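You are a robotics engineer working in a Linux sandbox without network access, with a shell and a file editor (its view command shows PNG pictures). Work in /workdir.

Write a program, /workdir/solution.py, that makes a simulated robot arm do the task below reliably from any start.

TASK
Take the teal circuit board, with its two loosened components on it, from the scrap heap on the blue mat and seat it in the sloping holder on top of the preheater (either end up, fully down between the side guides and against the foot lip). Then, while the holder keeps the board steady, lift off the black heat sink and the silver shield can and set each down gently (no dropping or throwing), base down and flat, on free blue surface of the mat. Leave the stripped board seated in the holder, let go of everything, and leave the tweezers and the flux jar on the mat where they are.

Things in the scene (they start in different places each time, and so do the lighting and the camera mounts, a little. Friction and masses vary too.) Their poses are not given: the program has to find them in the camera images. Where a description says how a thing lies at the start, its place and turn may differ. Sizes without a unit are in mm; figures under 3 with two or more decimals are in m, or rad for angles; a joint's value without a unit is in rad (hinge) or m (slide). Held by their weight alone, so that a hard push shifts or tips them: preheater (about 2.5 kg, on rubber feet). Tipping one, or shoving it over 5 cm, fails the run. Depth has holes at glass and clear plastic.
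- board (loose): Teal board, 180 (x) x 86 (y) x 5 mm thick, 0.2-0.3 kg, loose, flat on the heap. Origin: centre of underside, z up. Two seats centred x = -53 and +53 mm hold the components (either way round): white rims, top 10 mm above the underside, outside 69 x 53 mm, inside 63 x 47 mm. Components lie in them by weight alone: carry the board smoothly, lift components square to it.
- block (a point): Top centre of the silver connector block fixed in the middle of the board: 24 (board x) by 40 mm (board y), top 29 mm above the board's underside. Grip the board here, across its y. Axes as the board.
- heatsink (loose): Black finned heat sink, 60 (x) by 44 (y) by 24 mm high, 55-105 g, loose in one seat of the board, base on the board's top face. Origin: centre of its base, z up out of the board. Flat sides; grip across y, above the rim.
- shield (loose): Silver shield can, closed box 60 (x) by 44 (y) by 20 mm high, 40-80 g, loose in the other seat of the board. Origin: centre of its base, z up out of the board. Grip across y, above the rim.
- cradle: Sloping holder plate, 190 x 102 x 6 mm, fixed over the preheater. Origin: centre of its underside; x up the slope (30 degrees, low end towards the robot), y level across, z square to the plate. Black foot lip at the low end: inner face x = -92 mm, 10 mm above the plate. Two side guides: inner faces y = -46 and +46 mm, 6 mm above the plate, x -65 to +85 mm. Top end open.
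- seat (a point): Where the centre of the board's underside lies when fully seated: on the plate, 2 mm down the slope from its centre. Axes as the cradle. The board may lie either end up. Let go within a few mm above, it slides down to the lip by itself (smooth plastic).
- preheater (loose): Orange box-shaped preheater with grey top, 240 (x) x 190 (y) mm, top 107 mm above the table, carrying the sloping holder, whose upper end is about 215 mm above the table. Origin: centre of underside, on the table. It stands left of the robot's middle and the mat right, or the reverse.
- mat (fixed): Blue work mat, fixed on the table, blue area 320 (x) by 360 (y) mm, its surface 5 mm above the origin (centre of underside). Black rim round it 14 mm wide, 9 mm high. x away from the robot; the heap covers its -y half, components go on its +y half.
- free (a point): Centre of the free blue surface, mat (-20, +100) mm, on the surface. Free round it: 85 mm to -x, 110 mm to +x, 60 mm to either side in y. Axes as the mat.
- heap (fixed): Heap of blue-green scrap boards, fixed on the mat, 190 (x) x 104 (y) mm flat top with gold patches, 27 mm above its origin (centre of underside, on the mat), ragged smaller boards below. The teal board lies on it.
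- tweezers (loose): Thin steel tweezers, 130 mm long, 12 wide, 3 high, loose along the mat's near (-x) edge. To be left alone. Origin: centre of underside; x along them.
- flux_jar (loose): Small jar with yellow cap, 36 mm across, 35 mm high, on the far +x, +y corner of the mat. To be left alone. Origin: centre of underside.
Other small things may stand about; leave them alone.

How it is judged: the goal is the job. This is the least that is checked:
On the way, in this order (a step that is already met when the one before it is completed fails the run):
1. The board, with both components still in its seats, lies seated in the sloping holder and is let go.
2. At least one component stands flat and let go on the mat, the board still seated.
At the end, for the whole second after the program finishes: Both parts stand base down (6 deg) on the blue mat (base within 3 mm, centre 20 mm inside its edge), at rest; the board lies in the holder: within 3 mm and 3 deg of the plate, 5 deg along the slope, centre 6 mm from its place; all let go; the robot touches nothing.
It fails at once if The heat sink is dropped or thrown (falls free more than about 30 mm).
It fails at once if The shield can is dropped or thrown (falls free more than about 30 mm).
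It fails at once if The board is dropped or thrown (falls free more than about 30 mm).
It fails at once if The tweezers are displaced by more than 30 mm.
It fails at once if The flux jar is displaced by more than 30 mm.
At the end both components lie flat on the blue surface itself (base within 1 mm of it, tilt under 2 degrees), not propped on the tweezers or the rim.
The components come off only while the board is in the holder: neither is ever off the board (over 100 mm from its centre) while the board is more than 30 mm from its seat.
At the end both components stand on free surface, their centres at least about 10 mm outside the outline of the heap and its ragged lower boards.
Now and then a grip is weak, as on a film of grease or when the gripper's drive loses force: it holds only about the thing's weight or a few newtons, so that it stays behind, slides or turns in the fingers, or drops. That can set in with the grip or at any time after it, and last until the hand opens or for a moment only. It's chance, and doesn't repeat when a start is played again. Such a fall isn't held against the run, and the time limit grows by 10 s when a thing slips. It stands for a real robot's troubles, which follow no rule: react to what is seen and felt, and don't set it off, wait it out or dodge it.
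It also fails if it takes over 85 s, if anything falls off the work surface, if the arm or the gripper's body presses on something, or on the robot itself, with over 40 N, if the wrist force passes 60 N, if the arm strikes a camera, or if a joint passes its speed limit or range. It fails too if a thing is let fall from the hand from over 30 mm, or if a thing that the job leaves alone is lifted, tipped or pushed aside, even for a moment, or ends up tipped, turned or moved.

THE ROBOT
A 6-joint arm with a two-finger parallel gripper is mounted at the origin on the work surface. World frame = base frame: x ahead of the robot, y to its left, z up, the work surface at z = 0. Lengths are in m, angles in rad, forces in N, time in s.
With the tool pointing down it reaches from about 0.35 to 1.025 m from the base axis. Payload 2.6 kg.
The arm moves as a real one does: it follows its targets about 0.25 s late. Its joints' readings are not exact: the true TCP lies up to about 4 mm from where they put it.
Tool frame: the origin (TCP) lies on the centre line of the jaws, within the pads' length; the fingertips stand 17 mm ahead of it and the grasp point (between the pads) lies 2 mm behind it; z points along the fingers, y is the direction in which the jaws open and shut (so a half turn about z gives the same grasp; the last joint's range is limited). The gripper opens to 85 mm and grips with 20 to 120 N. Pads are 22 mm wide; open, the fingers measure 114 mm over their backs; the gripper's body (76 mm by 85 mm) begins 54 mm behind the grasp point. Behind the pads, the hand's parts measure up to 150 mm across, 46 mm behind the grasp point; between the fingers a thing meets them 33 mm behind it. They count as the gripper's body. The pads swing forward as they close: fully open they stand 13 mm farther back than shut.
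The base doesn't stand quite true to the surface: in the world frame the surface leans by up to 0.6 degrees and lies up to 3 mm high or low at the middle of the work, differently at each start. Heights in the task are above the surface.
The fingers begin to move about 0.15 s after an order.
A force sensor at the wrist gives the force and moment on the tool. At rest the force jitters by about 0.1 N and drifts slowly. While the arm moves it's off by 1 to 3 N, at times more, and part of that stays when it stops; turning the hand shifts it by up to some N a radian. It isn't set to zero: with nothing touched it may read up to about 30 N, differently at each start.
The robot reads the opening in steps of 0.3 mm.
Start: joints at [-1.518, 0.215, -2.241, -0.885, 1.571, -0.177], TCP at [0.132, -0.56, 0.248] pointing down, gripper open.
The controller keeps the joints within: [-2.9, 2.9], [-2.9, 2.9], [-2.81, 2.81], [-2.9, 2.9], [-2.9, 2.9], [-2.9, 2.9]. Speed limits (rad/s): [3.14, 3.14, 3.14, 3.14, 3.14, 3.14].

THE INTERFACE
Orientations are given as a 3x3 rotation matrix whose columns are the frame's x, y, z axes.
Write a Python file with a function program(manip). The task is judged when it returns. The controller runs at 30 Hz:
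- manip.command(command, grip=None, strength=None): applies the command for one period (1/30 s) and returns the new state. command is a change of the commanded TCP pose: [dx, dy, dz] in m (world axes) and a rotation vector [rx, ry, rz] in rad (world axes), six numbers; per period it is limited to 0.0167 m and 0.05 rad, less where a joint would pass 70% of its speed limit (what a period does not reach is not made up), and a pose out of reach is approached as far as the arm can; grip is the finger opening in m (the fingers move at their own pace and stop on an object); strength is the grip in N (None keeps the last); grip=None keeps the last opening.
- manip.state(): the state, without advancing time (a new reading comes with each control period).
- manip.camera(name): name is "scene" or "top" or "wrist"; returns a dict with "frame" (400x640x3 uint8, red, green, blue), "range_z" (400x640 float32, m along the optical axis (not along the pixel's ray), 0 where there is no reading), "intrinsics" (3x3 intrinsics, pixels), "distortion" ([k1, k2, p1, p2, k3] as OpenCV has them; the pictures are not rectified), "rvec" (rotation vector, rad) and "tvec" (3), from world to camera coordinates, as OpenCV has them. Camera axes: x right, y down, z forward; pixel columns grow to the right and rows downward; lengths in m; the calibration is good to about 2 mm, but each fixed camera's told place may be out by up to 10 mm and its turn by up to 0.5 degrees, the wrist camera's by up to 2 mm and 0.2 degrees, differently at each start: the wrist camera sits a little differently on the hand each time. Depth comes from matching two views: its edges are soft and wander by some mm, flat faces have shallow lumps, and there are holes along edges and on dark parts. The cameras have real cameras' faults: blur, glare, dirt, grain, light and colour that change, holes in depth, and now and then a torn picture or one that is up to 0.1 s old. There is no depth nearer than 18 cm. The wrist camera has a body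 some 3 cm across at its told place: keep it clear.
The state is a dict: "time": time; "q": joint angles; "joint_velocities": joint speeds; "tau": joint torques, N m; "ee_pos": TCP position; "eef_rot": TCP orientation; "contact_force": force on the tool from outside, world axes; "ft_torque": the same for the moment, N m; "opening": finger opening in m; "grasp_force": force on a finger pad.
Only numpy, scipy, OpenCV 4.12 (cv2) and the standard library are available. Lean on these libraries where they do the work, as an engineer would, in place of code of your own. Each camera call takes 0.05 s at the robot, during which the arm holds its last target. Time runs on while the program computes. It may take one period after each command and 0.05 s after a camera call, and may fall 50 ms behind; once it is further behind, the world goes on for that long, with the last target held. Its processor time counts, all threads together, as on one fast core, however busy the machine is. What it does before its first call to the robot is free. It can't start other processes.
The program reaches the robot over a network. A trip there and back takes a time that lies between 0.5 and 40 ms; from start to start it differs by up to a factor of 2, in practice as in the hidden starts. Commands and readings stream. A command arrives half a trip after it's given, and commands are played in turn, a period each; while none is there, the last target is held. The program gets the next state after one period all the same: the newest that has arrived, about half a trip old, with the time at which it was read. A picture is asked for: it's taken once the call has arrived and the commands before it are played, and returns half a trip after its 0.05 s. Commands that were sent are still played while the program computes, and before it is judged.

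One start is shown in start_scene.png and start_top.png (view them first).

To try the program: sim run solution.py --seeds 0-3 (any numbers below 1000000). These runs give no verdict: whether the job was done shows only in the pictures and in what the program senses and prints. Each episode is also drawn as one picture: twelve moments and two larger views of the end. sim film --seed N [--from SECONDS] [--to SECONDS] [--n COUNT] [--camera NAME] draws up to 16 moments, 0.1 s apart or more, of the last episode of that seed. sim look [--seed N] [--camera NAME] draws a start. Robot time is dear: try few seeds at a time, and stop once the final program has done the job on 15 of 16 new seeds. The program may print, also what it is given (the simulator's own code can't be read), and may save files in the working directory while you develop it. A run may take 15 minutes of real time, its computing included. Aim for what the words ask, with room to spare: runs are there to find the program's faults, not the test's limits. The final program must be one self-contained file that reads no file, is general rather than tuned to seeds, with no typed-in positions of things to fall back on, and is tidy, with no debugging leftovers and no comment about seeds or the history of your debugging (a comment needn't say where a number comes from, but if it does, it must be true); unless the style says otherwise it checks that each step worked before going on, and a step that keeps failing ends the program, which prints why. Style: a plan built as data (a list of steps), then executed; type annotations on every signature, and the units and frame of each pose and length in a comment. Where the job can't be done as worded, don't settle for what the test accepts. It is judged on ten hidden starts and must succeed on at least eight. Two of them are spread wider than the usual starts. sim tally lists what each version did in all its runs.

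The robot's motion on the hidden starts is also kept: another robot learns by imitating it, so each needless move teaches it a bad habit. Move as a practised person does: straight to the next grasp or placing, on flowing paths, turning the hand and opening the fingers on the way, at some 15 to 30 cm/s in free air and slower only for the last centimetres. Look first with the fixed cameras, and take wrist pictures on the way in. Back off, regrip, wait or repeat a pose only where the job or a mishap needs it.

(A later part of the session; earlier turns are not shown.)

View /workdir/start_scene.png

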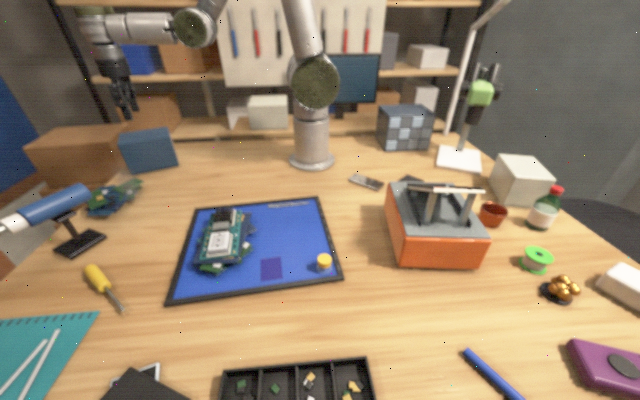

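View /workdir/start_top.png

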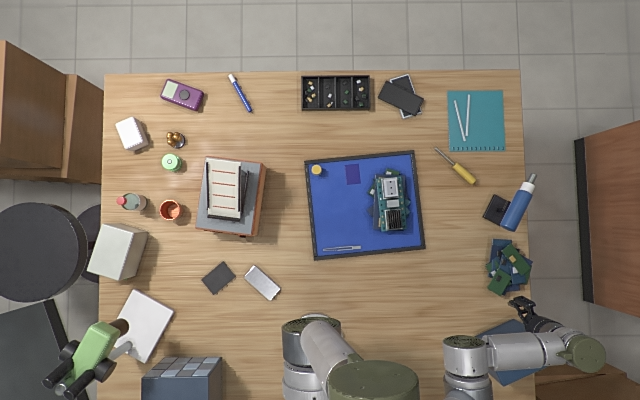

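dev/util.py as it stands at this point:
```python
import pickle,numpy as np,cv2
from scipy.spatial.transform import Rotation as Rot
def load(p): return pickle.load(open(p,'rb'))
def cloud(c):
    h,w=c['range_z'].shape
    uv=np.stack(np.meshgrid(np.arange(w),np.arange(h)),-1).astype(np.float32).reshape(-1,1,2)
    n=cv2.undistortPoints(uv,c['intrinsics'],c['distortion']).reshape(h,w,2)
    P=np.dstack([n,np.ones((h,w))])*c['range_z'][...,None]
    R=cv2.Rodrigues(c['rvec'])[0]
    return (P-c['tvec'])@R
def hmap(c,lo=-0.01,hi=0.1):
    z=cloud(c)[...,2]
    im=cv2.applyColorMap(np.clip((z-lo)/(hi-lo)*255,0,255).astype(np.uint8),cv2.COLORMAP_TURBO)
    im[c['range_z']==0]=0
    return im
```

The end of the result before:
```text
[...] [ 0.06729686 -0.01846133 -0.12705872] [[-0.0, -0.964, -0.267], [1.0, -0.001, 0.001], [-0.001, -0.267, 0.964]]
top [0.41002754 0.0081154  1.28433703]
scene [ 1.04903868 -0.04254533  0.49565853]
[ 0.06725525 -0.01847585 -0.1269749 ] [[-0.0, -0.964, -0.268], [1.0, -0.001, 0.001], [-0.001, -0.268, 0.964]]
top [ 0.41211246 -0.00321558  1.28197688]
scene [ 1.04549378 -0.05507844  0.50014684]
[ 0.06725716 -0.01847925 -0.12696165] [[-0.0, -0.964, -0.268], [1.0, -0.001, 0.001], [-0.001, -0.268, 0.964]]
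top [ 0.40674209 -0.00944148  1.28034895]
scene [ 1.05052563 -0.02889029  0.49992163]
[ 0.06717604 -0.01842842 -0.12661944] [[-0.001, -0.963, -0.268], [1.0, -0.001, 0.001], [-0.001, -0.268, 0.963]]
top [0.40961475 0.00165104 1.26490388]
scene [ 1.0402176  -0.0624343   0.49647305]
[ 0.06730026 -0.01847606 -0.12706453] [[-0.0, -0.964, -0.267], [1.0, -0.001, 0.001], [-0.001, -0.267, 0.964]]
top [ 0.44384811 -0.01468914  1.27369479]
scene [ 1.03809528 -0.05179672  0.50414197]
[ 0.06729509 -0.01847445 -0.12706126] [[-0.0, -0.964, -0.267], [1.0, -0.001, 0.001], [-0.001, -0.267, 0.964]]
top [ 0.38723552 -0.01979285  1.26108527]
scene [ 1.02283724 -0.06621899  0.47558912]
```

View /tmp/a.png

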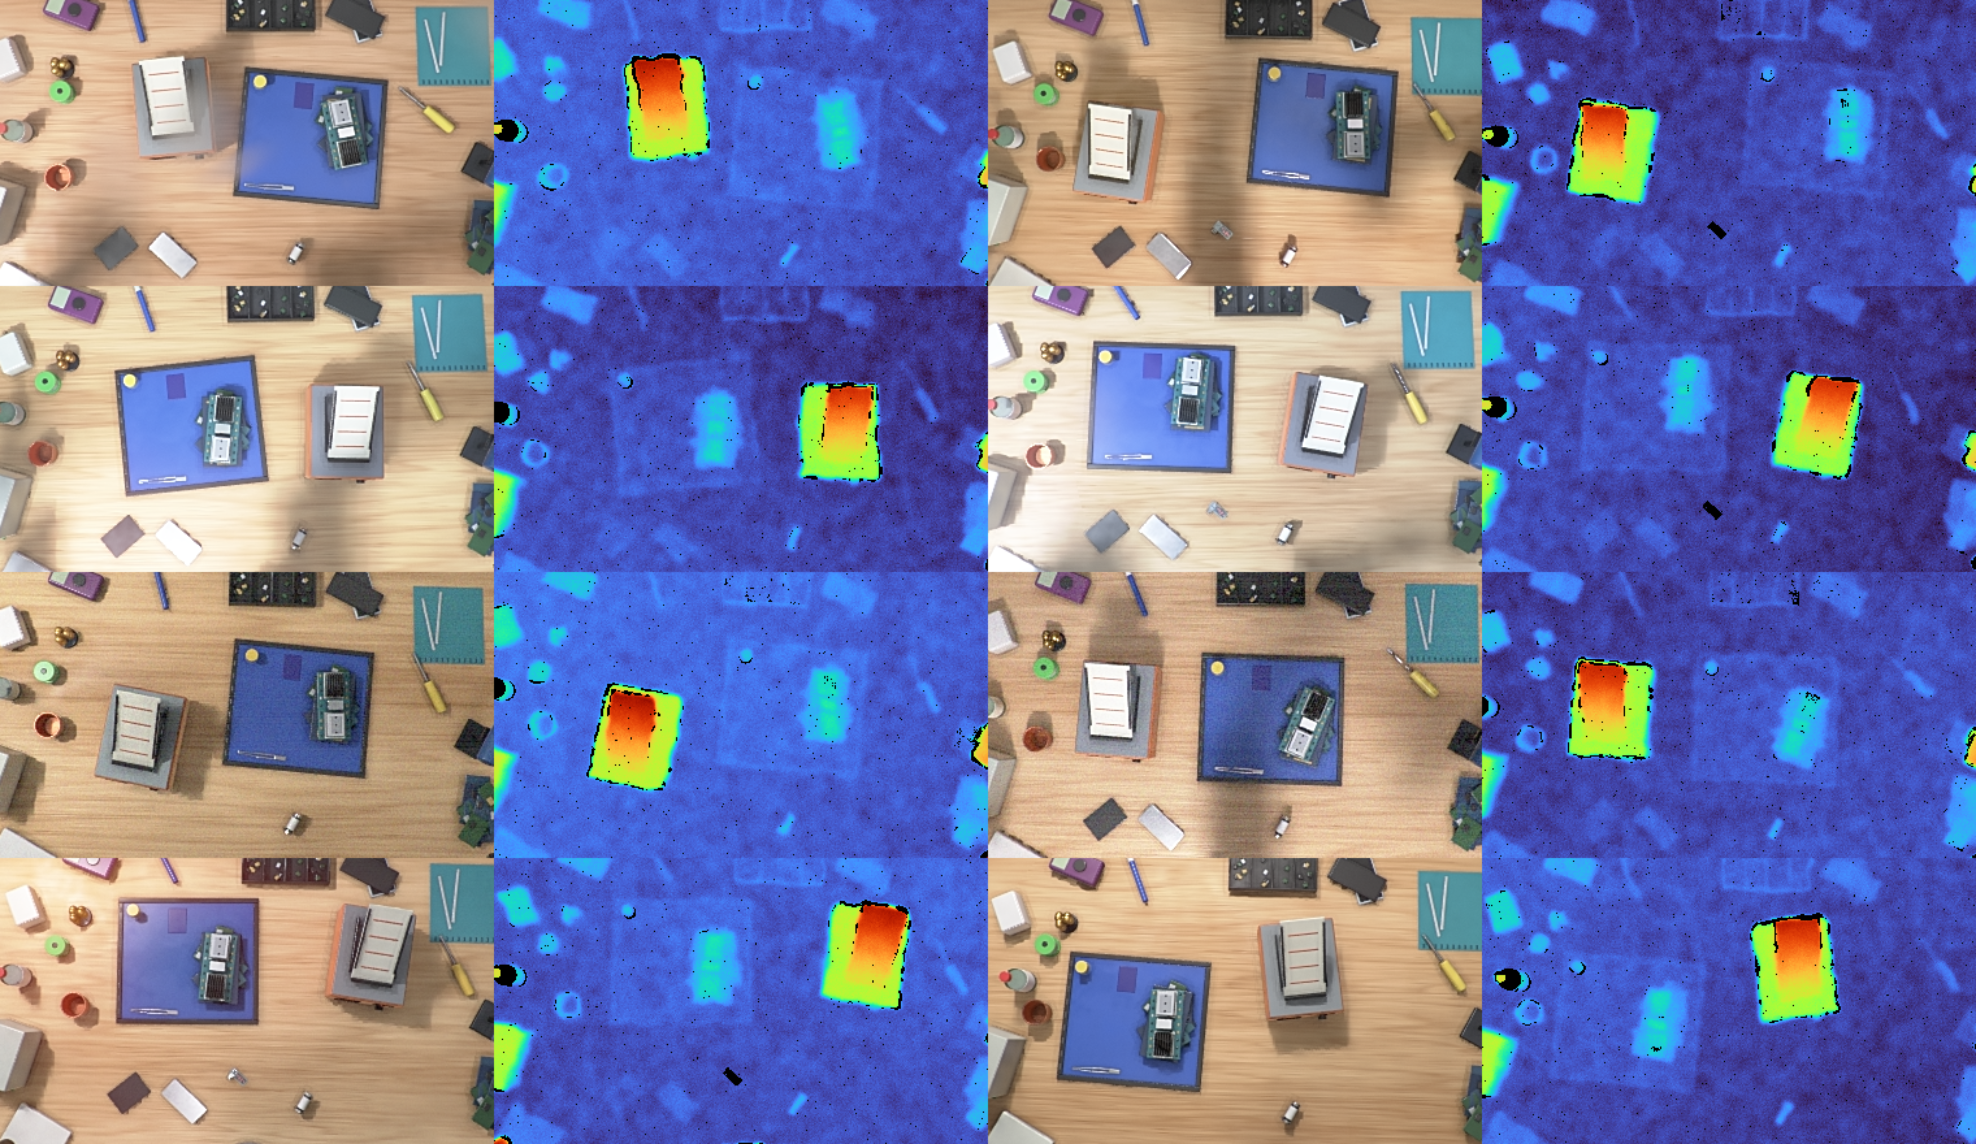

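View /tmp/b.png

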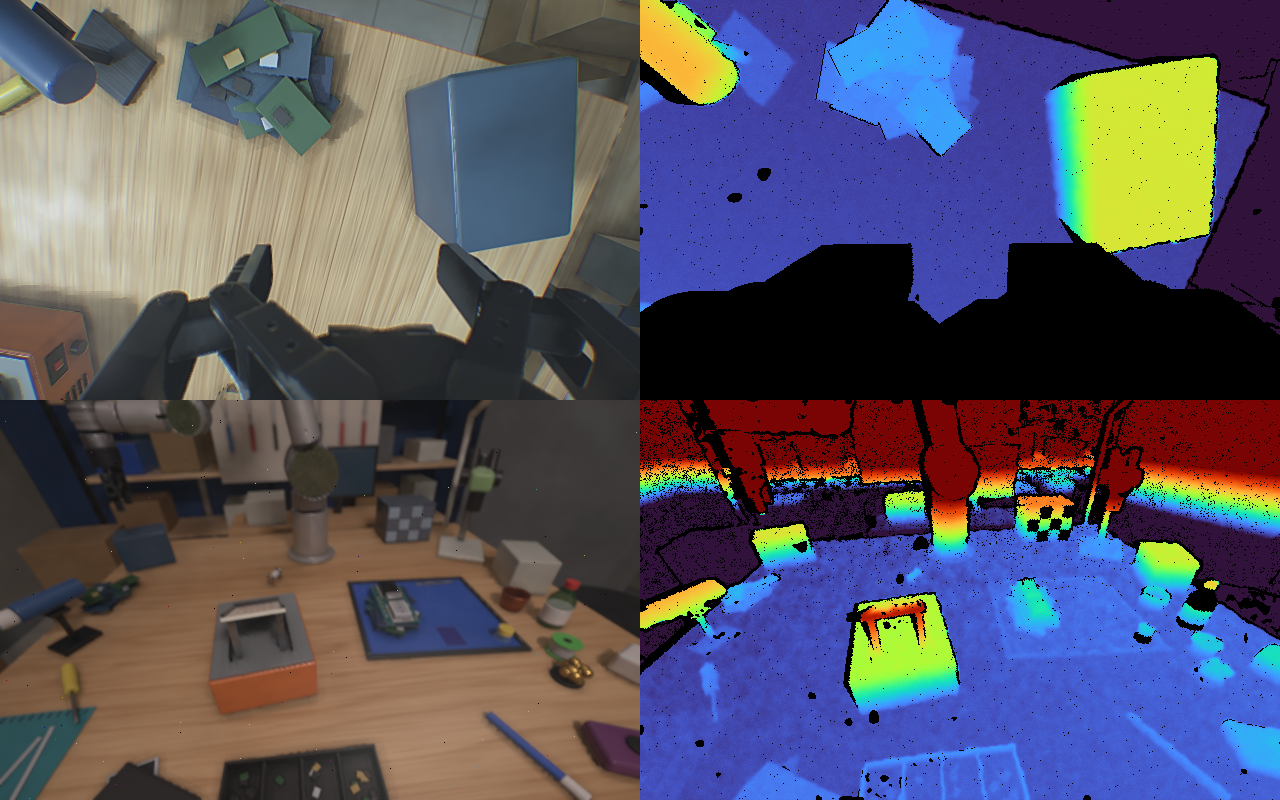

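```bash
cd /workdir; cat > dev/explore.py <<'E'
import pickle,numpy as np,cv2
from scipy.spatial.transform import Rotation as Rot
def cloud(c):
    h,w=c['range_z'].shape
    uv=np.stack(np.meshgrid(np.arange(w),np.arange(h)),-1).astype(np.float32).reshape(-1,1,2)
    n=cv2.undistortPoints(uv,c['intrinsics'],c['distortion']).reshape(h,w,2)
    P=np.dstack([n,np.ones((h,w))])*c['range_z'][...,None]
    R=cv2.Rodrigues(c['rvec'])[0]
    return (P-c['tvec'])@R
def big(m):
    n,l,s,_=cv2.connectedComponentsWithStats(m.astype(np.uint8)); return l==1+np.argmax(s[1:,4])
def rough(c):
    P=cloud(c);ok=(c['range_z']>0)&(P[...,0]>.3)&(P[...,0]<.85)&(abs(P[...,1])<.5)
    m=ok&(abs(P[...,2])<.025)
    for t in(.01,.005,.004):
        A=np.c_[P[m][:,:2],np.ones(m.sum())];k=np.linalg.lstsq(A,P[m][:,2],rcond=None)[0]
        h=P[...,2]-P[...,:2]@k[:2]-k[2];m=ok&(abs(h)<t)
    f=c['frame'].astype(float)
    blue=big(ok&(f[...,2]>1.4*f[...,0])&(f[...,2]>1.25*f[...,1])&(h<.02))
    hull=np.zeros(blue.shape,np.uint8);cv2.fillConvexPoly(hull,cv2.convexHull(cv2.findNonZero(blue.astype(np.uint8))),1)
    b=P[big((hull>0)&ok&(h>.04))]
    bc=b.mean(0);v=np.linalg.svd((b-bc)[:,:2],full_matrices=False)[2][0];v*=np.sign(v[0])
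    s=P[big(ok&(h>.135)&(h<.23))];sc=s.mean(0)
    r=cv2.minAreaRect(P[big(ok&(h>.09)&(h<.23))][:,:2].astype(np.float32))
    yaw=(np.radians(r[2])+np.pi/4)%(np.pi/2)-np.pi/4
    return bc,np.arctan2(v[1],v[0]),np.array([*r[0],.17]),yaw,k
def down(yaw,tilt=0): return Rot.from_euler('ZYX',[yaw,-tilt,np.pi])
def program(manip):
    log=[];pics={}
    pics['top']=manip.camera('top')
    bc,by,cc,cy,k=rough(pics['top']);print(bc,by,cc,cy,k)
    s=manip.state();cur=[s['ee_pos'].copy(),Rot.from_matrix(s['eef_rot'])]
    def step(d,grip=None,strength=None):
        s=manip.command(d,grip,strength);log.append(dict(s,cp=cur[0].copy(),cr=cur[1].as_matrix()));return s
    def go(p,R,T,wait=.8,snap=None):
        p0,R0=cur;rv=(R*R0.inv()).as_rotvec();n=int(T*30)
        for i in range(1,n+1):
            u=i/n;u=u**3*(10-15*u+6*u*u)
            pn=p0+u*(p-p0);Rn=Rot.from_rotvec(u*rv)*R0
            d=np.r_[pn-cur[0],(Rn*cur[1].inv()).as_rotvec()];cur[:]=pn,Rn;step(d)
            if snap and i>n*.45 and i%8==0: pics[f'{snap}_m{i}']=dict(manip.camera('wrist'),st=manip.state(),n=len(log))
        for i in range(int(wait*30)): step(np.zeros(6))
    def pic(n): pics[n]=dict(manip.camera('wrist'),st=manip.state(),n=len(log))
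    go(np.array([.35,-.4,.33]),down(-.8),1.5,0)
    go(np.r_[bc[:2],.25],down(by),2.5,snap='b');pic('b25')
    go(np.r_[bc[:2],.16],down(by),1);pic('b16')
    go(np.r_[bc[:2],.10],down(by),1);pic('b10')
    go(np.r_[bc[:2],.30],down(by),1.5,0)
    R=down(cy,np.pi/6)
    go(cc-R.apply([0,0,.18]),R,2.5,snap='c');pic('c18')
    go(cc-R.apply([0,0,.10]),R,1);pic('c10')
    pickle.dump((log,pics),open(f'data/ex_{int(abs(pics["top"]["tvec"][0])*1e7)%100000}.pkl','wb'))
E
sim run dev/explore.py --seeds 0-1; ls data pics
```

```text
seed 0: ran (17.57 s)
  peaks (forces smoothed over 0.04 s; joint_speed as a share of its limit): {'wrist_N': 1.82, 'joint_speed': 0.26}
  printed:
    [ 0.5228215  -0.2663032   0.05478078] 0.16968232404068698 [0.58587587 0.17090809 0.17      ] 0.08236226809709235 [-0.00484503  0.00414808  0.00894718]
seed 1: ran (17.63 s, 0.07 s of it while the program computed)
  peaks (forces smoothed over 0.04 s; joint_speed as a share of its limit): {'wrist_N': 1.38, 'joint_speed': 0.32}
  printed:
    [0.49144134 0.07025298 0.04754204] -0.1116167907077391 [ 0.47824234 -0.24440205  0.17      ] -0.02371345213633802 [-0.01185203  0.00879835  0.00386304]
seed 0 drawn, picture: /workdir/pics/film_10_0.png
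seed 1 drawn, picture: /workdir/pics/film_10_1.png
2 run
data:
ex_62517.pkl
ex_81349.pkl
s0.pkl
s1.pkl
s2.pkl
s3.pkl
s4.pkl
s5.pkl
s6.pkl
s7.pkl

pics:
film_10_0.png
film_10_1.png
```

```bash
cd /workdir/dev; python3 -c "
from util import *
log,p=load('../data/ex_81349.pkl');print(list(p))
def pair(n,lo,hi): return np.hstack([p[n]['frame'][...,::-1],hmap(p[n],lo,hi)])
cv2.imwrite('/tmp/a.png',np.vstack([pair(n,0,.08) for n in('b25','b16','b10')]))
cv2.imwrite('/tmp/b.png',np.vstack([pair(n,0.08,.23) for n in('c_m56','c18','c10')]))
t=np.array([l['time'] for l in log]);e=np.array([l['ee_pos'] for l in log]);c=np.array([l['cp'] for l in log])
for i in range(0,len(t),8): print(i,t[i].round(3),c[i].round(4),((e[i]-c[i])*1000).round(1),np.degrees(Rot.from_matrix(log[i]['eef_rot']@log[i]['cr'].T).as_rotvec()).round(2),log[i]['contact_force'].round(1),log[i]['ft_torque'].round(2),log[i]['q'].round(2))
print(np.diff(t)[70:130].round(3))
"; python3 -c "import matplotlib"
```

View /tmp/a.png

View /tmp/b.png

View /workdir/pics/film_10_0.png

```text
['top', 'b_m40', 'b_m48', 'b_m56', 'b_m64', 'b_m72', 'b25', 'b16', 'b10', 'c_m40', 'c_m48', 'c_m56', 'c_m64', 'c_m72', 'c18', 'c10']
0 0.1 [ 0.1313 -0.555   0.2408] [ 0.  -0.2  0.2] [-0.03 -0.   -0.  ] [  7.6  15.5 -26.7] [ 0.54 -0.01  0.15] [-1.52  0.22 -2.25 -0.88  1.57 -0.18]
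8 0.367 [ 0.1439 -0.5461  0.2459] [-12.6  -9.1  -4.8] [ 0.01  0.02 -1.78] [  7.1  15.3 -27.1] [0.53 0.02 0.15] [-1.52  0.22 -2.25 -0.88  1.57 -0.18]
16 0.633 [ 0.1924 -0.5117  0.2657] [-43.5 -36.6 -10.2] [-0.82 -0.06 -6.22] [  6.7  15.6 -27.1] [0.52 0.03 0.16] [-1.49  0.19 -2.25 -0.87  1.57 -0.19]
24 0.9 [ 0.2632 -0.4615  0.2946] [-64.5 -52.3 -18.6] [-0.73 -0.14 -9.29] [  6.5  14.9 -27. ] [0.52 0.03 0.14] [-1.39  0.11 -2.27 -0.82  1.57 -0.21]
32 1.167 [ 0.3233 -0.4189  0.3191] [-58.1 -45.9 -17.8] [-0.56 -0.22 -8.35] [  7.6  15.8 -27.4] [0.52 0.   0.14] [-1.24  0.02 -2.28 -0.74  1.57 -0.23]
40 1.433 [ 0.3487 -0.4009  0.3295] [-28.7 -23.3  -6. ] [-0.63 -0.35 -4.03] [  7.7  15.3 -26.6] [ 0.51 -0.02  0.11] [-1.12 -0.03 -2.25 -0.67  1.57 -0.24]
48 1.7 [ 0.3502 -0.3998  0.3299] [-5.8 -7.8  4.6] [-0.79 -0.45 -0.82] [  7.2  15.7 -26.6] [ 0.48 -0.01  0.12] [-1.06 -0.04 -2.23 -0.63  1.57 -0.25]
56 1.967 [ 0.3555 -0.3958  0.3275] [-5.7 -8.9  9. ] [-0.79 -0.52 -1.64] [  7.   15.3 -26.7] [0.46 0.01 0.11] [-1.05 -0.04 -2.23 -0.63  1.57 -0.25]
64 2.233 [ 0.3711 -0.3837  0.3203] [-14.  -15.7  16.8] [-0.9  -0.69 -4.5 ] [  6.2  16.  -26.7] [0.47 0.05 0.11] [-1.03 -0.04 -2.23 -0.63  1.57 -0.27]
72 2.5 [ 0.3971 -0.3636  0.3082] [-23.3 -23.9  20.3] [-0.8  -0.78 -7.68] [  6.1  15.2 -26.8] [0.43 0.02 0.1 ] [-0.99 -0.02 -2.23 -0.66  1.57 -0.32]
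80 2.767 [ 0.4299 -0.3382  0.293 ] [-30.2 -29.2  22.5] [-0.6  -0.83 -9.93] [  7.   16.3 -27.3] [0.38 0.   0.08] [-0.93  0.01 -2.24 -0.7   1.57 -0.41]
88 3.108 [ 0.4639 -0.3119  0.2773] [-25.5 -25.2  19.5] [-0.34 -0.86 -8.43] [  6.6  15.8 -26.9] [ 0.34 -0.02  0.04] [-0.84  0.07 -2.25 -0.76  1.58 -0.53]
96 3.45 [ 0.4931 -0.2893  0.2638] [-23.5 -19.7  14.2] [ 0.07 -0.62 -7.07] [  5.5  15.  -26.8] [ 0.31 -0.05  0.  ] [-0.77  0.13 -2.24 -0.81  1.58 -0.65]
104 3.8 [ 0.5128 -0.274   0.2546] [-14.4 -15.7  13.4] [-0.03 -0.9  -4.67] [  6.1  14.5 -26.6] [ 0.29 -0.09 -0.02] [-0.71  0.18 -2.23 -0.84  1.58 -0.74]
112 4.15 [ 0.5216 -0.2672  0.2506] [-6.2 -9.7 10.3] [-0.01 -0.97 -2.09] [  5.8  14.6 -26.8] [ 0.28 -0.13 -0.03] [-0.67  0.21 -2.21 -0.86  1.58 -0.8 ]
120 4.5 [ 0.5228 -0.2663  0.25  ] [-0.8 -5.7  8.1] [-0.02 -0.98 -0.35] [  6.1  14.5 -26.6] [ 0.27 -0.14 -0.03] [-0.66  0.22 -2.21 -0.87  1.58 -0.82]
128 4.767 [ 0.5228 -0.2663  0.25  ] [ 0.2 -4.9  7.7] [ 0.   -1.01 -0.05] [  5.7  14.3 -26.8] [ 0.27 -0.13 -0.02] [-0.66  0.22 -2.21 -0.87  1.58 -0.82]
136 5.033 [ 0.5228 -0.2663  0.25  ] [ 0.3 -4.7  7.6] [ 0.01 -1.01 -0.  ] [  5.8  14.4 -26.7] [ 0.27 -0.13 -0.03] [-0.66  0.22 -2.21 -0.87  1.58 -0.82]
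144 5.383 [ 0.5228 -0.2663  0.25  ] [ 0.3 -4.7  7.6] [ 0.01 -1.01  0.01] [  6.   14.5 -26.5] [ 0.27 -0.13 -0.03] [-0.66  0.22 -2.21 -0.87  1.58 -0.82]
152 5.65 [ 0.5228 -0.2663  0.2353] [ 1.1 -5.2 22.1] [-0.08 -1.12  0.01] [  5.4  14.7 -26.2] [ 0.28 -0.12 -0.03] [-0.66  0.22 -2.21 -0.88  1.58 -0.82]
160 5.917 [ 0.5228 -0.2663  0.1939] [ 2.  -5.9 45.9] [-0.14 -1.19  0.01] [  6.2  14.3 -26.2] [ 0.27 -0.11 -0.03] [-0.66  0.27 -2.22 -0.94  1.58 -0.82]
168 6.183 [ 0.5228 -0.2663  0.1632] [ 2.  -6.  38.1] [-0.05 -1.07  0.01] [  5.7  14.4 -26.2] [ 0.27 -0.13 -0.03] [-0.66  0.36 -2.25 -1.06  1.58 -0.82]
176 6.45 [ 0.5228 -0.2663  0.16  ] [ 1.2 -5.3 13.9] [ 0.05 -0.95  0.  ] [  5.8  14.7 -27.1] [ 0.27 -0.13 -0.03] [-0.66  0.42 -2.27 -1.14  1.58 -0.82]
184 6.717 [ 0.5228 -0.2663  0.16  ] [ 0.9 -5.   9.1] [-0.03 -1.06  0.01] [  5.8  14.4 -26.5] [ 0.28 -0.13 -0.03] [-0.66  0.44 -2.28 -1.16  1.58 -0.82]
192 6.983 [ 0.5228 -0.2663  0.16  ] [ 0.5 -4.8  8.1] [-0.02 -1.04  0.01] [  5.8  14.7 -26.5] [ 0.27 -0.13 -0.03] [-0.66  0.44 -2.28 -1.16  1.58 -0.82]
200 7.325 [ 0.5228 -0.2663  0.1595] [ 0.4 -4.7  8.2] [ 0.   -1.01  0.01] [  6.   14.8 -26.4] [ 0.28 -0.12 -0.03] [-0.66  0.44 -2.28 -1.16  1.58 -0.82]
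208 7.592 [ 0.5228 -0.2663  0.1443] [ 0.7 -4.8 21.6] [-0.04 -1.07  0.01] [  6.   14.7 -26.3] [ 0.28 -0.13 -0.04] [-0.66  0.45 -2.28 -1.17  1.58 -0.82]
216 7.858 [ 0.5228 -0.2663  0.1157] [ 0.7 -4.8 33.3] [-0.01 -1.03  0.01] [  6.3  14.5 -25.9] [ 0.27 -0.14 -0.03] [-0.66  0.49 -2.29 -1.22  1.58 -0.82]
224 8.125 [ 0.5228 -0.2663  0.1005] [ 0.3 -4.6 22.4] [ 0.07 -0.92  0.01] [  5.6  14.6 -26.6] [ 0.27 -0.13 -0.03] [-0.66  0.57 -2.29 -1.3   1.58 -0.82]
232 8.392 [ 0.5228 -0.2663  0.1   ] [ 0.3 -4.7 10.1] [ 0.03 -0.97  0.01] [  5.8  14.3 -26.5] [ 0.27 -0.13 -0.04] [-0.66  0.6  -2.29 -1.34  1.58 -0.82]
240 8.658 [ 0.5228 -0.2663  0.1   ] [ 0.5 -4.8  8.3] [-0.02 -1.03  0.01] [  5.8  14.4 -26.8] [ 0.27 -0.13 -0.02] [-0.66  0.61 -2.29 -1.35  1.58 -0.82]
248 8.925 [ 0.5228 -0.2663  0.1   ] [ 0.4 -4.7  7.8] [-0.   -1.02  0.01] [  5.9  14.5 -26.3] [ 0.28 -0.13 -0.03] [-0.66  0.61 -2.29 -1.35  1.58 -0.82]
256 9.267 [ 0.5228 -0.2663  0.1023] [ 0.4 -4.7  5.3] [ 0.   -1.01  0.01] [  6.1  14.5 -26.4] [ 0.27 -0.13 -0.03] [-0.66  0.61 -2.29 -1.35  1.58 -0.82]
264 9.533 [ 0.5228 -0.2663  0.1297] [ -0.5  -4.1 -20.1] [ 0.15 -0.82 -0.  ] [  6.1  14.5 -27.9] [ 0.26 -0.13 -0.03] [-0.66  0.6  -2.29 -1.33  1.58 -0.82]
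272 9.8 [ 0.5228 -0.2663  0.1875] [ -2.4  -2.6 -48.4] [ 0.28 -0.64 -0.  ] [  5.6  14.9 -27.4] [ 0.27 -0.12 -0.03] [-0.66  0.51 -2.29 -1.24  1.58 -0.82]
280 10.067 [ 0.5228 -0.2663  0.2512] [ -1.6  -3.2 -56.7] [ 0.23 -0.71  0.01] [  6.1  14.9 -27.4] [ 0.25 -0.14 -0.03] [-0.66  0.36 -2.27 -1.07  1.58 -0.82]
288 10.333 [ 0.5228 -0.2663  0.2915] [ -1.1  -3.5 -37.1] [ 0.13 -0.85  0.01] [  6.3  14.4 -26.9] [ 0.27 -0.14 -0.03] [-0.66  0.22 -2.21 -0.88  1.58 -0.82]
296 10.6 [ 0.5228 -0.2663  0.3   ] [-1.6 -3.1 -7.4] [ 0.07 -0.92  0.01] [  6.4  14.4 -25.9] [ 0.27 -0.13 -0.04] [-0.66  0.15 -2.17 -0.76  1.58 -0.82]
304 10.867 [ 0.5225 -0.2619  0.3003] [-0.3 -8.4  4.2] [ 0.02 -0.62  0.06] [  5.9  14.4 -26.6] [ 0.26 -0.13 -0.03] [-0.66  0.13 -2.15 -0.72  1.58 -0.82]
312 11.133 [ 0.521  -0.2368  0.3018] [  1.9 -28.8   7.2] [-0.37  0.71  0.35] [  5.9  13.3 -26.2] [ 0.22 -0.12 -0.03] [-0.65  0.12 -2.15 -0.72  1.58 -0.82]
320 11.4 [ 0.5177 -0.1844  0.3049] [  3.5 -52.6   4.9] [-0.5   2.35  0.55] [  6.1  13.6 -26.9] [ 0.22 -0.06 -0.01] [-0.62  0.08 -2.21 -0.77  1.61 -0.78]
328 11.667 [ 0.5131 -0.1097  0.3094] [  5.6 -74.6   4.1] [-0.8   3.83  0.77] [  5.9  13.4 -26.3] [0.21 0.06 0.01] [-0.56  0.03 -2.31 -0.87  1.64 -0.71]
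336 11.933 [ 0.5078 -0.0246  0.3146] [  7.4 -86.1   3.9] [-1.07  4.55  0.87] [  7.3  13.4 -26.8] [0.21 0.21 0.06] [-0.45 -0.02 -2.43 -1.02  1.68 -0.58]
344 12.283 [0.5029 0.0557 0.3194] [  7.1 -75.3   8.4] [-0.99  3.34  0.8 ] [  6.2  14.6 -26.6] [0.16 0.41 0.11] [-0.29 -0.03 -2.55 -1.26  1.69 -0.39]
352 12.633 [0.499  0.1175 0.3231] [  5.7 -58.3  10.3] [-0.55  2.12  0.73] [  5.7  14.9 -26.4] [0.13 0.59 0.16] [-0.12  0.03 -2.62 -1.5   1.66 -0.21]
360 12.983 [0.4968 0.1528 0.3252] [  3.5 -35.   11.5] [-0.17  0.59  0.53] [  6.1  14.3 -26.9] [0.12 0.7  0.2 ] [ 0.02  0.12 -2.64 -1.69  1.61 -0.07]
368 13.333 [0.4962 0.1632 0.3259] [  1.4 -14.3   9.7] [-0.05 -0.56  0.15] [  6.1  14.8 -27.3] [0.11 0.77 0.21] [ 0.1   0.18 -2.65 -1.79  1.56  0.01]
376 13.675 [0.4962 0.1635 0.3259] [ 0.2 -5.8  7.5] [-0.06 -0.9  -0.06] [  6.3  14.7 -27.3] [0.1  0.77 0.21] [ 0.12  0.2  -2.65 -1.81  1.55  0.03]
384 13.942 [0.4962 0.1635 0.3259] [ 0.1 -5.   7.4] [-0.07 -0.95 -0.09] [  6.1  14.6 -27.2] [0.1  0.78 0.2 ] [ 0.12  0.2  -2.65 -1.81  1.55  0.04]
392 14.208 [0.4962 0.1635 0.3259] [ 0.1 -4.8  7.4] [-0.07 -0.96 -0.09] [  6.3  14.6 -27. ] [0.1  0.77 0.21] [ 0.12  0.2  -2.65 -1.81  1.55  0.04]
400 14.55 [0.4976 0.1636 0.3234] [-1.3 -4.9  9.8] [-0.08 -0.96 -0.08] [  6.1  14.7 -27.1] [0.1  0.77 0.21] [ 0.12  0.2  -2.65 -1.82  1.55  0.04]
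408 14.817 [0.5112 0.1647 0.2998] [-12.6  -5.6  28. ] [-0.08 -0.96 -0.07] [  5.5  14.8 -26.8] [0.11 0.8  0.21] [ 0.12  0.23 -2.64 -1.84  1.55  0.04]
416 15.083 [0.5295 0.1663 0.2679] [-16.8  -5.4  36.6] [-0.08 -0.91 -0.08] [  5.7  15.4 -26.9] [0.11 0.78 0.21] [ 0.12  0.35 -2.63 -1.94  1.55  0.04]
424 15.35 [0.536  0.1668 0.2566] [-7.7 -4.1 18.7] [-0.11 -0.7  -0.09] [  6.6  14.3 -27.8] [0.11 0.77 0.21] [ 0.12  0.48 -2.59 -2.04  1.55  0.04]
432 15.617 [0.536  0.1668 0.2566] [-1.5 -3.4  8.7] [-0.09 -0.88 -0.09] [  6.7  14.6 -27. ] [0.11 0.77 0.21] [ 0.12  0.53 -2.58 -2.08  1.55  0.04]
440 15.883 [0.536  0.1668 0.2566] [ 0.1 -4.7  8.1] [-0.14 -1.02 -0.13] [  6.4  14.7 -27.4] [0.11 0.77 0.21] [ 0.12  0.53 -2.58 -2.08  1.55  0.03]
448 16.15 [0.536  0.1668 0.2566] [ 0.3 -4.9  7.8] [-0.1  -1.   -0.12] [  6.2  14.7 -27.3] [0.11 0.77 0.21] [ 0.12  0.53 -2.58 -2.08  1.55  0.03]
[0.033 0.033 0.033 0.033 0.033 0.033 0.033 0.033 0.033 0.033 0.033 0.033
 0.033 0.033 0.108 0.033 0.033 0.033 0.033 0.033 0.033 0.033 0.108 0.033
 0.033 0.033 0.033 0.033 0.033 0.033 0.117 0.033 0.033 0.033 0.033 0.033
 0.033 0.033 0.117 0.033 0.033 0.033 0.033 0.033 0.033 0.033 0.117 0.033
 0.033 0.033 0.033 0.033 0.033 0.033 0.033 0.033 0.033 0.033 0.033 0.033]
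Traceback (most recent call last):
  File "<string>", line 1, in <module>
    import matplotlib
ModuleNotFoundError: No module named 'matplotlib'
```

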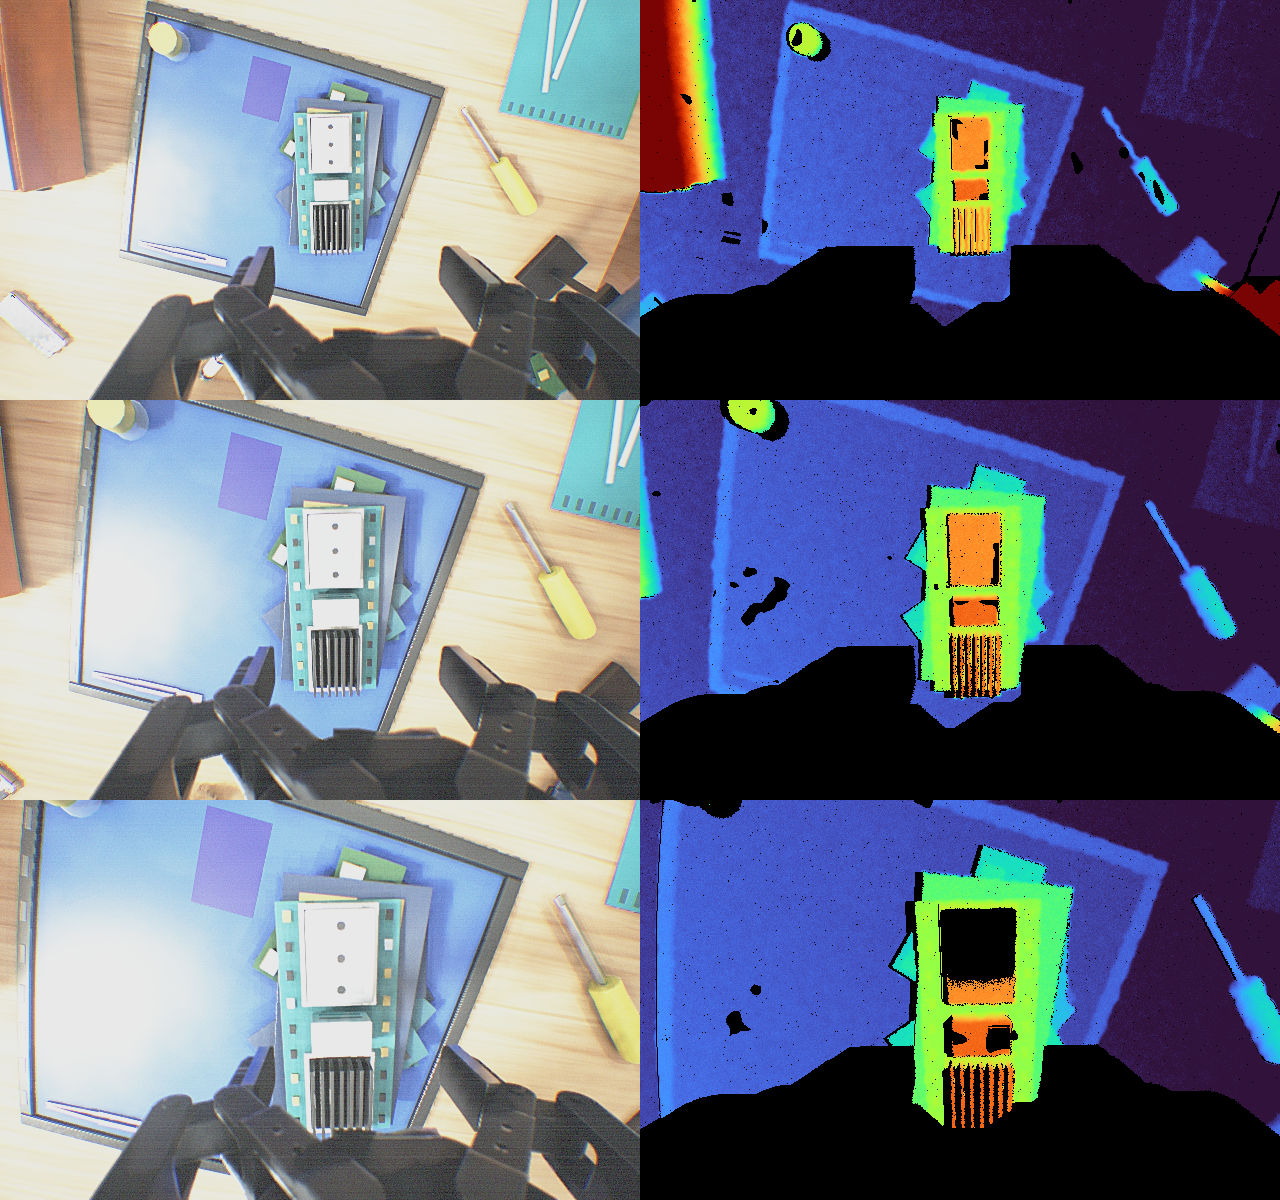

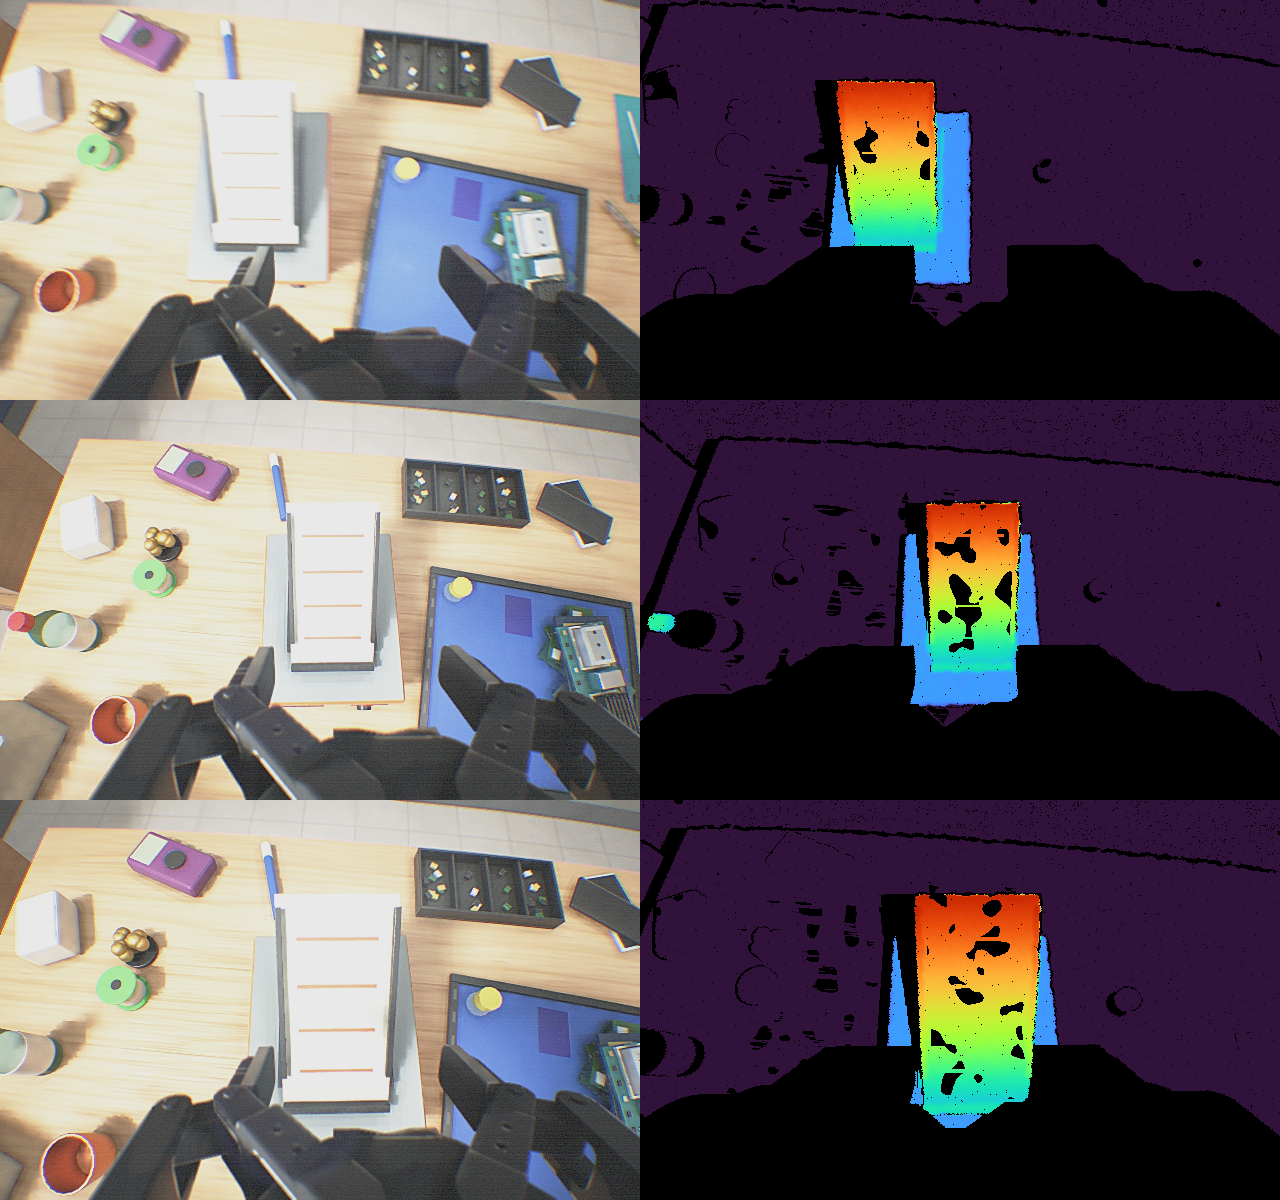

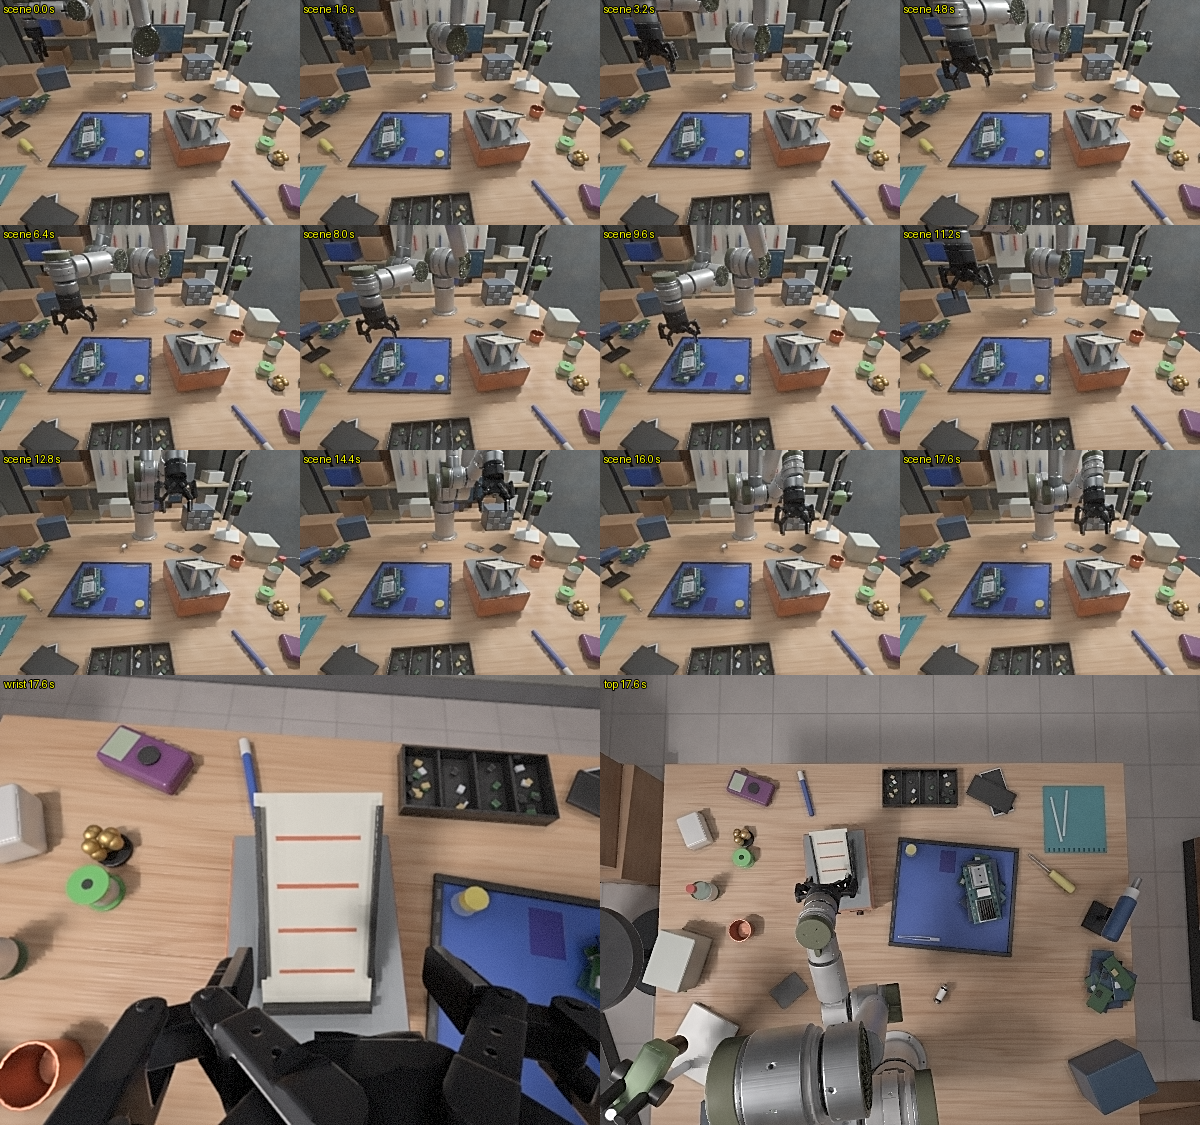

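```bash
cd /workdir/dev; cat > fk.py <<'E'
from util import *
from scipy.optimize import least_squares
L=load('../data/ex_81349.pkl')[0]+load('../data/ex_62517.pkl')[0]
L=L[::5]
Q=np.array([l['q'] for l in L]);P=np.array([l['ee_pos'] for l in L]);R=np.array([l['eef_rot'] for l in L])
import itertools
best=None
for s in itertools.product([1,-1],repeat=5):
  for ax5 in 'zx':
   for ax6 in 'xyz':
    M=Rot.from_euler('Z',Q[:,0])*Rot.from_euler('Y',s[0]*Q[:,1])*Rot.from_euler('Y',s[1]*Q[:,2])*Rot.from_euler('Y',s[2]*Q[:,3])*Rot.from_euler(ax5.upper(),s[3]*Q[:,4])*Rot.from_euler(ax6.upper(),s[4]*Q[:,5])
    T=M.inv()*Rot.from_matrix(R);e=(T*T.mean().inv()).magnitude().std()
    if e<1e-3: print(s,ax5,ax6,e,T.mean().as_matrix().round(3));best=(s,ax5,ax6)
s,ax5,ax6=best
Rs=[Rot.from_euler('Z',Q[:,0])]
for a,sg,i in zip(['Y','Y','Y',ax5.upper(),ax6.upper()],s,range(1,6)): Rs.append(Rs[-1]*Rot.from_euler(a,sg*Q[:,i]))
A=np.concatenate([np.tile(np.eye(3),(len(Q),1,1))]+[r.as_matrix() for r in Rs],2).reshape(-1,21)
x=np.linalg.lstsq(A,P.ravel(),rcond=1e-7)[0];print(best,x.reshape(-1,3).round(4),abs(A@x-P.ravel()).max())
E
python3 fk.py
python3 -c "
from util import *
log,p=load('../data/ex_62517.pkl')
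cv2.imwrite('/tmp/a.png',np.vstack([np.hstack([p[n]['frame'][...,::-1] for n in r]) for r in (('b_m40','b_m56','b16'),('c_m40','c_m56','c10'))]))
print(np.array([l['q'] for l in log]).min(0))
"
```

View /tmp/a.png

```text
(1, -1, 1, 1, -1) z y 1.6895477295937968e-16 [[ 0. -1.  0.]
 [ 0. -0. -1.]
 [ 1.  0.  0.]]
((1, -1, 1, 1, -1), 'z', 'y') [[-0.     -0.      0.1626]
 [ 0.      0.0254  0.1626]
 [ 0.      0.0254  0.4438]
 [-0.      0.0254  0.374 ]
 [-0.      0.0254  0.1172]
 [ 0.     -0.1105  0.1172]
 [ 0.     -0.1105 -0.    ]] 2.4980018054066022e-15
[-1.51761086 -0.20339262 -2.75234171 -1.8872298   1.56853056 -0.90627289]
```

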